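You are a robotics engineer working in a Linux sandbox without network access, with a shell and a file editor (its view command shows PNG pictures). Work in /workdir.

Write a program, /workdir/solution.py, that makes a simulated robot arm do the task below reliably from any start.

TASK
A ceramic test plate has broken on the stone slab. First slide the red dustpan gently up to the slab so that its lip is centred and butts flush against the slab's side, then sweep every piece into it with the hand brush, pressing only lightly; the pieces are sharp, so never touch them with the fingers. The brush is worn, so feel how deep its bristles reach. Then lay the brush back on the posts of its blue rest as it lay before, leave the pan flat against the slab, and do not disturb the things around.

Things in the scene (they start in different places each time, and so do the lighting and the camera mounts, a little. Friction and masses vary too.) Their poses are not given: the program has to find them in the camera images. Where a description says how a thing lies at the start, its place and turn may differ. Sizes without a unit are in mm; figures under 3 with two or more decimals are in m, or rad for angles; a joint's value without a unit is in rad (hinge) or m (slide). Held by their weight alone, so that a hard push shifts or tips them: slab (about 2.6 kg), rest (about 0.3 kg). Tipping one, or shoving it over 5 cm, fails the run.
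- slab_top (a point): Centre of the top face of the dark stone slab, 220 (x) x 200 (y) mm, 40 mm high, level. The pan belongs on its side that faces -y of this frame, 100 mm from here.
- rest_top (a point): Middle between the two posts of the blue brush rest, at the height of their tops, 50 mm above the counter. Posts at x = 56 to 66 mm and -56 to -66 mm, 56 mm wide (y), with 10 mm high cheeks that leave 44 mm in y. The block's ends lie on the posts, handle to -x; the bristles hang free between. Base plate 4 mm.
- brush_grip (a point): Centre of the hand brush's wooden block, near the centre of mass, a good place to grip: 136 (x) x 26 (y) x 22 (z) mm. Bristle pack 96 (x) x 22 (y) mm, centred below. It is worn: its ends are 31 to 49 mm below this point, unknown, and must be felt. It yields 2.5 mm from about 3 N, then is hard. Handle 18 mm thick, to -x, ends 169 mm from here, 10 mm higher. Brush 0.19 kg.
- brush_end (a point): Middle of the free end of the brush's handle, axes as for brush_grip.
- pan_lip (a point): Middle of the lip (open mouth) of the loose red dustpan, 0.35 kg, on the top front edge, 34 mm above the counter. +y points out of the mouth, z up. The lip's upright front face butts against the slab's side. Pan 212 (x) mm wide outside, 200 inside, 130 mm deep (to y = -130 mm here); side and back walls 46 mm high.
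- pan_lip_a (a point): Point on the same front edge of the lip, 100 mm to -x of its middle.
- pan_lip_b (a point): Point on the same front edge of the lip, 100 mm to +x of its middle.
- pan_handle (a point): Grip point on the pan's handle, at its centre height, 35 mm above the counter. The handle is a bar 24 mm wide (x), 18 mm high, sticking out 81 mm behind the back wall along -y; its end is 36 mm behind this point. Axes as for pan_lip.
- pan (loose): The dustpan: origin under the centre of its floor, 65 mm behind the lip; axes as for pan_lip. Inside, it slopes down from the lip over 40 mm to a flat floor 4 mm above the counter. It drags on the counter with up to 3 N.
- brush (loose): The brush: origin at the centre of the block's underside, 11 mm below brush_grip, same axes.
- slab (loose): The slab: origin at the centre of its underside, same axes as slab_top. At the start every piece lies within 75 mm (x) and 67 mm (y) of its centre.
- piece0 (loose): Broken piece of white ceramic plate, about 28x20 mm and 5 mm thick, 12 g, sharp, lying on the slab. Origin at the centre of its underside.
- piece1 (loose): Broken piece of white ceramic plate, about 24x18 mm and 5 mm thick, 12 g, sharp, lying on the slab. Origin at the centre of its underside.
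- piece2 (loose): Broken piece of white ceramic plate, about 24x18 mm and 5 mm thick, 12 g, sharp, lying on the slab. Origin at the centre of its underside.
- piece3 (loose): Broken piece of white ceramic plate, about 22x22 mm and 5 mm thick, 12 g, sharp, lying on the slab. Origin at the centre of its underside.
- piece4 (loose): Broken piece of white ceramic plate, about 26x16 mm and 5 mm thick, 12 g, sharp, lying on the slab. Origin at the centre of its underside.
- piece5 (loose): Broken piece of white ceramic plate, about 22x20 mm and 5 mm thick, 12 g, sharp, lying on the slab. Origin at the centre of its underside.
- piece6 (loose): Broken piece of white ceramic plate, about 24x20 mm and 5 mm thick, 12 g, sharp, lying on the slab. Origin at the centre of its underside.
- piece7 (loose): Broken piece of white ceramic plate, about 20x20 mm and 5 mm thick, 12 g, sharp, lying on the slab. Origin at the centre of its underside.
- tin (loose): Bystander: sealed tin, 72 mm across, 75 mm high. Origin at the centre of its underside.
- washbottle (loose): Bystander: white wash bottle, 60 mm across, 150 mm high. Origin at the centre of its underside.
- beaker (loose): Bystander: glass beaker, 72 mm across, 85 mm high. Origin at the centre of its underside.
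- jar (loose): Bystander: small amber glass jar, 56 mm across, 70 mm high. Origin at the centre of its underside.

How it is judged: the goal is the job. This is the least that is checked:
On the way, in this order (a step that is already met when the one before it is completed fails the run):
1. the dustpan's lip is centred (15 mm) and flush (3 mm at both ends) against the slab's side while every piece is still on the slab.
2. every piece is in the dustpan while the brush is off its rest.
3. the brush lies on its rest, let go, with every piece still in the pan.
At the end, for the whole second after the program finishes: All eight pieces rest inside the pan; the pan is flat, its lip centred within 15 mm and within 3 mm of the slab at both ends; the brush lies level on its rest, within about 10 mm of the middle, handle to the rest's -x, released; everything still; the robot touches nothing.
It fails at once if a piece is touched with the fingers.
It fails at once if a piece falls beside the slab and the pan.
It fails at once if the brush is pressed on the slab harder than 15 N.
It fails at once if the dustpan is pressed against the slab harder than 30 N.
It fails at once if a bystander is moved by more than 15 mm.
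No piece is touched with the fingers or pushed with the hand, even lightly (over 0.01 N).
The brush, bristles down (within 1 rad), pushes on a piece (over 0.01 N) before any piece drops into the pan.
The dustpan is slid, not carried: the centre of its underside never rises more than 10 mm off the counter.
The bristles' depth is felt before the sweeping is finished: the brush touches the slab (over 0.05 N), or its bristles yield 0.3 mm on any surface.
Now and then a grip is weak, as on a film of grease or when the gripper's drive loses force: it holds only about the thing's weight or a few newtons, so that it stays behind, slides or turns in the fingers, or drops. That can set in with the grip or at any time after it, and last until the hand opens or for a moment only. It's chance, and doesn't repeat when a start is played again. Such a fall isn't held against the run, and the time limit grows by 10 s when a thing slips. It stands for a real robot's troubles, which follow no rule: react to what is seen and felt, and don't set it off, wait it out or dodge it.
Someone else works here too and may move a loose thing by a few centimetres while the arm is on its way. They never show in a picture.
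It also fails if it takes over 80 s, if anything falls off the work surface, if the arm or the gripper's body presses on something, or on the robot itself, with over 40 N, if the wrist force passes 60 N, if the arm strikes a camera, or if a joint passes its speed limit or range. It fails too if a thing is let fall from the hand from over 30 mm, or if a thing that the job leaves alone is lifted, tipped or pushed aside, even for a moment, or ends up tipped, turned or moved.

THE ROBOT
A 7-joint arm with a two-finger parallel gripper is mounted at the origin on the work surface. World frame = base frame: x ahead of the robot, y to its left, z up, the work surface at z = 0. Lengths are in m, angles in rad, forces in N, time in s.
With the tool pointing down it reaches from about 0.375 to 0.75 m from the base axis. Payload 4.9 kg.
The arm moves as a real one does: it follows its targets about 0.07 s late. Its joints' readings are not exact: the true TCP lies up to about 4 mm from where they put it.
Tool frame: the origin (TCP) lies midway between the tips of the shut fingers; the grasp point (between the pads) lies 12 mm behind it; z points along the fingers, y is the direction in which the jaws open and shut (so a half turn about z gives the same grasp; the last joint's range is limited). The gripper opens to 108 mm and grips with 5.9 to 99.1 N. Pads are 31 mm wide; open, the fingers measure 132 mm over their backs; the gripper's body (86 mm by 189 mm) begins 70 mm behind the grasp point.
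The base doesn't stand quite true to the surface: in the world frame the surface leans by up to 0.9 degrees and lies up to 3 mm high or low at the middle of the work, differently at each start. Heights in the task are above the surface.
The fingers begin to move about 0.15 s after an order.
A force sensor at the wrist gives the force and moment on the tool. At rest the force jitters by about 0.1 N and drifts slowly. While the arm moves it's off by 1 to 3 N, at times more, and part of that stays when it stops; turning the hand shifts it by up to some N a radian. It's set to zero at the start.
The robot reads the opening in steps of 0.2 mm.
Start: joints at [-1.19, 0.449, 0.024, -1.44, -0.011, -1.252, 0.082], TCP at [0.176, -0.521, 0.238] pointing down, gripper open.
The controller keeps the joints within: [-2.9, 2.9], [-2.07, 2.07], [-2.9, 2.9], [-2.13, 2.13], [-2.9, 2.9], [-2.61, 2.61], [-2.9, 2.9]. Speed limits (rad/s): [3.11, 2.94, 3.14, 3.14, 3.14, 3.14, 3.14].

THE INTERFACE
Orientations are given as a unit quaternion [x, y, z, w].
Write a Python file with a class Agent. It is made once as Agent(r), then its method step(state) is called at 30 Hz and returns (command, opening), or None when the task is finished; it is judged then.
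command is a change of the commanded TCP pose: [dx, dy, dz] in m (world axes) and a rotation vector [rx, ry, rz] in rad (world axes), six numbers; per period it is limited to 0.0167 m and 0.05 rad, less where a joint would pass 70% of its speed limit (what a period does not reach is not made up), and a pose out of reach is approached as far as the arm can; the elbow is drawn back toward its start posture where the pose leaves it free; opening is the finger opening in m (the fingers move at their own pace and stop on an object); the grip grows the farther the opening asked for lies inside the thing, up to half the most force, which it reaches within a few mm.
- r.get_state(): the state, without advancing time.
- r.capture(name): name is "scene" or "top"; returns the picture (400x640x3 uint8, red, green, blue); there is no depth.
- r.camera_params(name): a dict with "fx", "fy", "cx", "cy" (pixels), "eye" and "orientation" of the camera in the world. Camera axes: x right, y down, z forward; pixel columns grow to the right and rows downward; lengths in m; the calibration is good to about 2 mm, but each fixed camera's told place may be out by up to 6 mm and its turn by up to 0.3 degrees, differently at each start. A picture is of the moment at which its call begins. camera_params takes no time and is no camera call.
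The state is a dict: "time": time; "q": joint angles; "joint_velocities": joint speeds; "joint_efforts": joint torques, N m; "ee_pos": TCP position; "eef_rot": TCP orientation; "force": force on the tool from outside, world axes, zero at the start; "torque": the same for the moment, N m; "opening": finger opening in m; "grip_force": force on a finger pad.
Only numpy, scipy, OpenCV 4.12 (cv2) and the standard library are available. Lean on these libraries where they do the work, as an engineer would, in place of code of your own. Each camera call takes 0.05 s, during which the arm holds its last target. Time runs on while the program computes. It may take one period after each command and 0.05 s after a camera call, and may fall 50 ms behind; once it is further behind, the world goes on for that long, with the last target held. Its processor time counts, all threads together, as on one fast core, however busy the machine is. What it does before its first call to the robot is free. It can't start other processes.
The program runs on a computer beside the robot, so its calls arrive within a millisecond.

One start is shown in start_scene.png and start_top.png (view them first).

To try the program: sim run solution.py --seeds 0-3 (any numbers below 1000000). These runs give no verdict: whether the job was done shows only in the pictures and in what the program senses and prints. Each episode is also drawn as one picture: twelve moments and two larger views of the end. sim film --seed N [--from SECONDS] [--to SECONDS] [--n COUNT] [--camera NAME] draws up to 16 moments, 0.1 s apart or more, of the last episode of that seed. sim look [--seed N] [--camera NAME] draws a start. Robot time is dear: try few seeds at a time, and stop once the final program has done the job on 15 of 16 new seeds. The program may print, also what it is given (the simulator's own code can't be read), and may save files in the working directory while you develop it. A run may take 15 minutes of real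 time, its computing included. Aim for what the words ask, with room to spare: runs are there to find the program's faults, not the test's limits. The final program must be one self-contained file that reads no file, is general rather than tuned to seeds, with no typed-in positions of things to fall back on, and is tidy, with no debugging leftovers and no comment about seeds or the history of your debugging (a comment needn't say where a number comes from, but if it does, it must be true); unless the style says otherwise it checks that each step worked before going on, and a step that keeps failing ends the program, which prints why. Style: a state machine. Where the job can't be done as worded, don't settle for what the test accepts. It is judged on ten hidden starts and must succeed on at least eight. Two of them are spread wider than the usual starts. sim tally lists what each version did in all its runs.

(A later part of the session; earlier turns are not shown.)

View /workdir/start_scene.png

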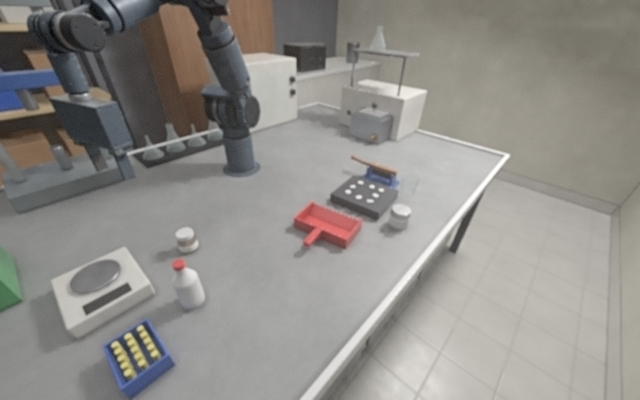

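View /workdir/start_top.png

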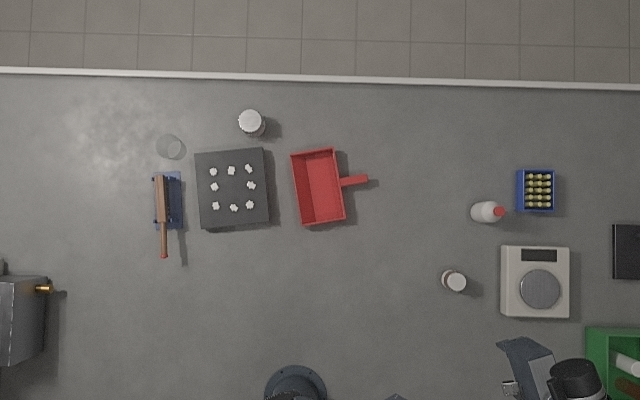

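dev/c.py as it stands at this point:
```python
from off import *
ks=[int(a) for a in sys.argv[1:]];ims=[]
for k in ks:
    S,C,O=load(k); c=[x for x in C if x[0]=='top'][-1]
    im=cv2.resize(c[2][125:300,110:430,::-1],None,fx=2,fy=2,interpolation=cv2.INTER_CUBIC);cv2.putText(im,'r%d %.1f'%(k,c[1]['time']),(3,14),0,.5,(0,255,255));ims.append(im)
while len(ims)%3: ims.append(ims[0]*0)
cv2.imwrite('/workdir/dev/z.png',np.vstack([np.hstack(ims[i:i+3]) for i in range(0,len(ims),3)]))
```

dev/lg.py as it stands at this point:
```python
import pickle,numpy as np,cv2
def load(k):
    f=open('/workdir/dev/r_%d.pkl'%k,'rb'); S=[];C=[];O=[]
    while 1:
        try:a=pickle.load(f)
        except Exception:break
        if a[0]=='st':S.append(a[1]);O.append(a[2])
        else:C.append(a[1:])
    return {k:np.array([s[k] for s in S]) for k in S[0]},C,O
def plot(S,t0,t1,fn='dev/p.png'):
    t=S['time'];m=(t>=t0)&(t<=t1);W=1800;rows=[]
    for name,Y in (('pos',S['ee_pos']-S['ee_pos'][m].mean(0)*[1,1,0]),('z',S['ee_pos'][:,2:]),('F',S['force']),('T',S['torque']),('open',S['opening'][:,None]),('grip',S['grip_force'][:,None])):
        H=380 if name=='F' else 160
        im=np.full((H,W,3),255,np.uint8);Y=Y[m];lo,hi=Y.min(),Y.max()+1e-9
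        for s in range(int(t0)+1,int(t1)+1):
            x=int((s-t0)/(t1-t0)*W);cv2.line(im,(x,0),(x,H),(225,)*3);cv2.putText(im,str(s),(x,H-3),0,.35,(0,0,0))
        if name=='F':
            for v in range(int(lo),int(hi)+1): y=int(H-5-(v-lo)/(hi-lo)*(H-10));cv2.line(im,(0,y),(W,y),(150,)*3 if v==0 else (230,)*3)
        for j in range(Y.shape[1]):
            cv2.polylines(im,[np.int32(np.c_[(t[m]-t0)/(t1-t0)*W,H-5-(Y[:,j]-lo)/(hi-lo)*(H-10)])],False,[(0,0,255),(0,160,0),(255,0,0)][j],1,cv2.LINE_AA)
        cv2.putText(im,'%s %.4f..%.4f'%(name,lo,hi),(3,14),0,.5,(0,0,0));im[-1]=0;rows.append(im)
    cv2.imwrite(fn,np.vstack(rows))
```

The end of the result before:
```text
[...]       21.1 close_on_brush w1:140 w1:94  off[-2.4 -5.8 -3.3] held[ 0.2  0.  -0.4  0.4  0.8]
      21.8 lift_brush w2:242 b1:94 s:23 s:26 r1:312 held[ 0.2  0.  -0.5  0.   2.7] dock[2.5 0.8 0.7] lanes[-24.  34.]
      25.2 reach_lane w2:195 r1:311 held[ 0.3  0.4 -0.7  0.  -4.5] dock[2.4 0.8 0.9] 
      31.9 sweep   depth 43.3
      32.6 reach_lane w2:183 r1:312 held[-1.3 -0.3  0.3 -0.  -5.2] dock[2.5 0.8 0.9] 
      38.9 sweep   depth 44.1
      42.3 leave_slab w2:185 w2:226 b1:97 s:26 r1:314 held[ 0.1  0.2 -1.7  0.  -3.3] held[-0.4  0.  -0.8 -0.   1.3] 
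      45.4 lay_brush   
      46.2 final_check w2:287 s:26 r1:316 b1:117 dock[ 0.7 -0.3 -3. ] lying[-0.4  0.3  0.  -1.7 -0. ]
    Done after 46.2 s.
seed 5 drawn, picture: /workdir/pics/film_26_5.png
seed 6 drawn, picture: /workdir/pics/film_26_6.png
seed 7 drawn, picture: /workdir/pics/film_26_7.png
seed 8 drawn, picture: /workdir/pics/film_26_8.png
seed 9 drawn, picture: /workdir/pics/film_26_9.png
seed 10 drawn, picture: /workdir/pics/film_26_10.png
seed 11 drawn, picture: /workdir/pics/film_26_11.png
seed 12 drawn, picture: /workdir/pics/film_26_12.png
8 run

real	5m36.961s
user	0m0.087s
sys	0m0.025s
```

```bash
cd /workdir/dev; python3 c.py 7 5 6 8 9 10 11 12; python3 -c "
from lg import *
S,C,O=load(8);plot(S,3,23,'/workdir/dev/p.png')
for k in range(1,13):
    S,C,O=load(k);F=np.linalg.norm(S['force'],axis=1);i=F.argmax();g=S['grip_force'];o=np.array([x[1] if x else 1 for x in O]);m=(o==0.01)&(S['opening']<0.0262)
    print(k,S['time'][i].round(1),S['force'][i].round(1),'low grip',(g[m]<40).sum())
"; sim tally | tail -4
```

View /workdir/dev/z.png

View /workdir/dev/p.png

```text
1 20.4 [-4.4 -1.5 10.1] low grip 1
2 17.6 [-1.9 -0.2 10.5] low grip 3
3 17.7 [-3.  -1.2 12.2] low grip 1
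4 18.5 [-1.7 -1.   9.9] low grip 1
5 18.9 [-4.9 -1.7 15.7] low grip 1
6 18.3 [-4.1 -0.6 12.4] low grip 19
7 18.3 [-2.7 -1.7  9. ] low grip 1
8 18.8 [-3.8 -1.4 17. ] low grip 1
9 19.0 [-4.4 -0.8 13.3] low grip 1
10 18.2 [-2.3 -1.  11.4] low grip 1
11 19.1 [-2.3 -0.3 10.1] low grip 1
12 18.6 [-3.6 -1.1 12.3] low grip 19
version 4, dev/try.py: 1 runs, on seeds 0; peak wrist force 9 N, highest fall 5 mm, largest shift of a thing to be left alone 0 mm
version 5, dev/try.py: 4 runs, on seeds 1-4; peak wrist force 9 N, highest fall 6 mm, largest shift of a thing to be left alone 0 mm
version 6, dev/try.py: 8 runs, on seeds 5-12; peak wrist force 15 N, highest fall 6 mm, largest shift of a thing to be left alone 0 mm
The program as it stands hasn't run.
```

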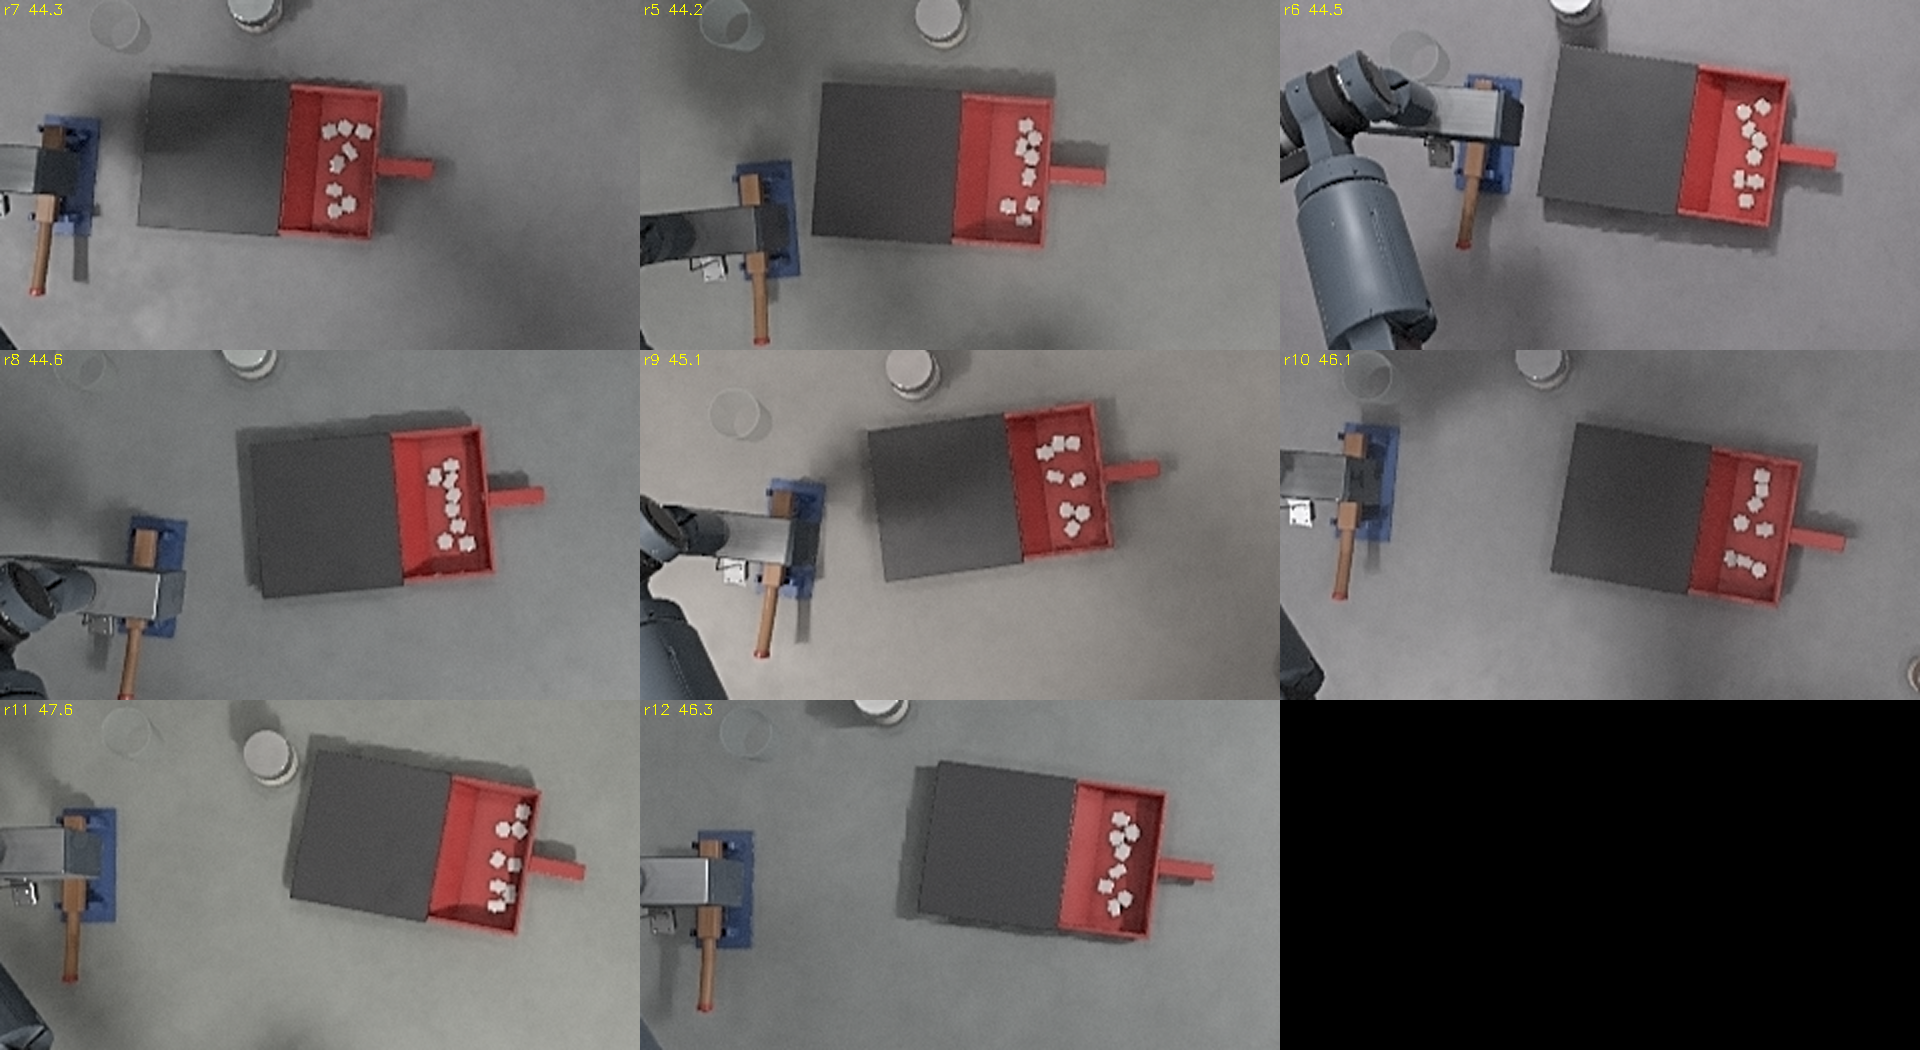

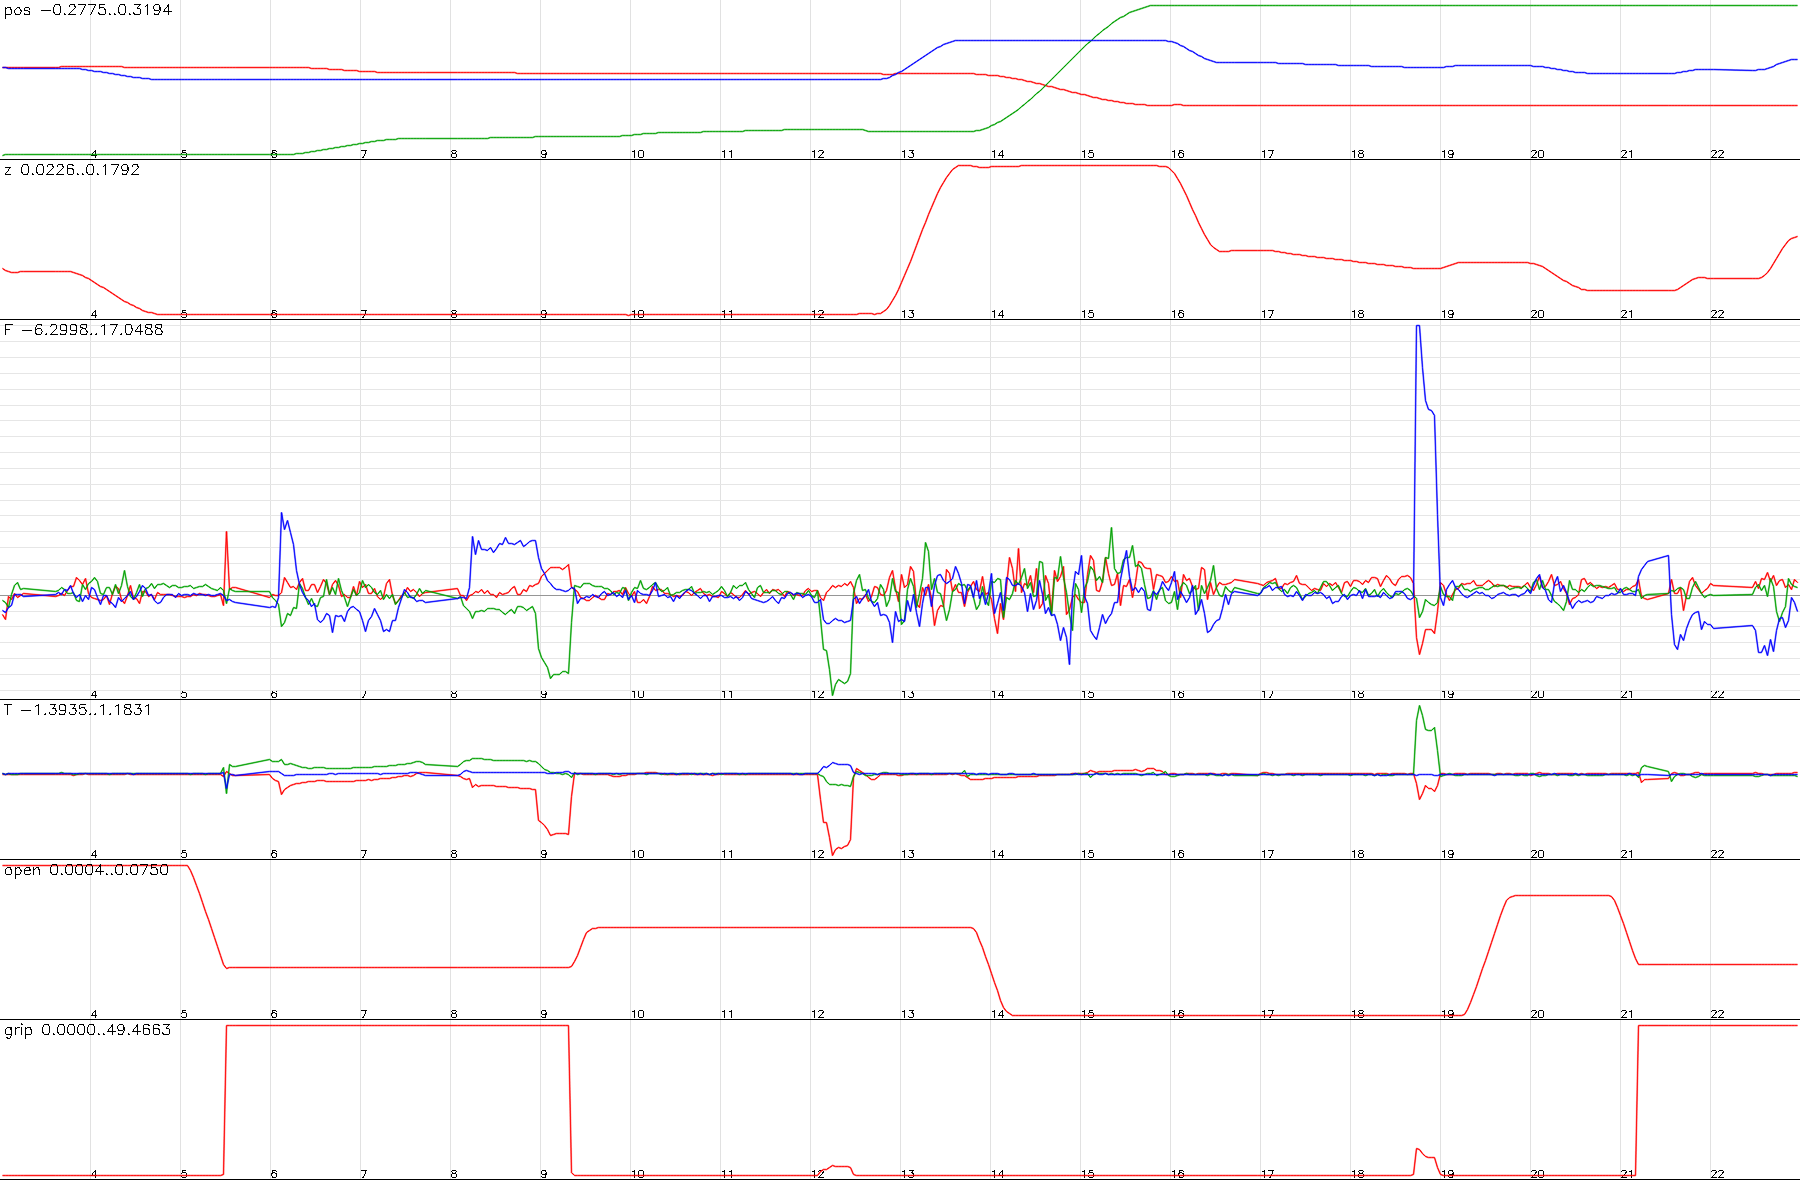

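```bash
cd /workdir/dev; python3 -c "
from lg import *
np.set_printoptions(precision=2,suppress=True,linewidth=200)
for k in (6,12,2):
    S,C,O=load(k);g=S['grip_force'];o=np.array([x[1] if x else 1 for x in O]);m=(o==0.01)&(S['opening']<0.0262)&(g<40)
    print(k,S['time'][m],g[m],S['opening'][m]*1000)
S,C,O=load(6);plot(S,4,14,'/workdir/dev/p.png')
"
```

```text
6 [5.5  6.58 6.62 6.65 6.68 6.72 6.75 6.78 6.82 6.85 6.88 6.92 6.95 6.98 7.02 7.05 7.08 7.12 7.15] [ 0.25 27.22 21.45 20.26 19.98 19.92 19.9  19.9  19.9  19.9  19.9  19.9  19.9  19.9  19.9  19.9  19.9  19.9  19.9 ] [25.72 23.98 23.98 23.98 23.98 23.98 23.98 23.98 23.98 23.98 23.98 23.98 23.98 23.98 23.98 23.98 23.98 23.98 23.98]
12 [5.12 5.68 5.72 5.75 5.78 5.82 5.85 5.88 5.92 5.95 5.98 6.02 6.05 6.08 6.12 6.15 6.18 6.22 6.25] [ 0.33 37.84 34.   33.13 32.93 32.88 32.87 32.86 32.86 32.86 32.86 32.86 32.86 32.86 32.86 32.86 32.86 32.86 32.86] [25.72 23.76 23.76 23.76 23.76 23.76 23.76 23.76 23.76 23.76 23.76 23.76 23.76 23.76 23.76 23.76 23.76 23.76 23.76]
2 [ 5.86 32.7  43.83] [ 0.   25.6  25.42] [25.72 25.94 25.72]
```

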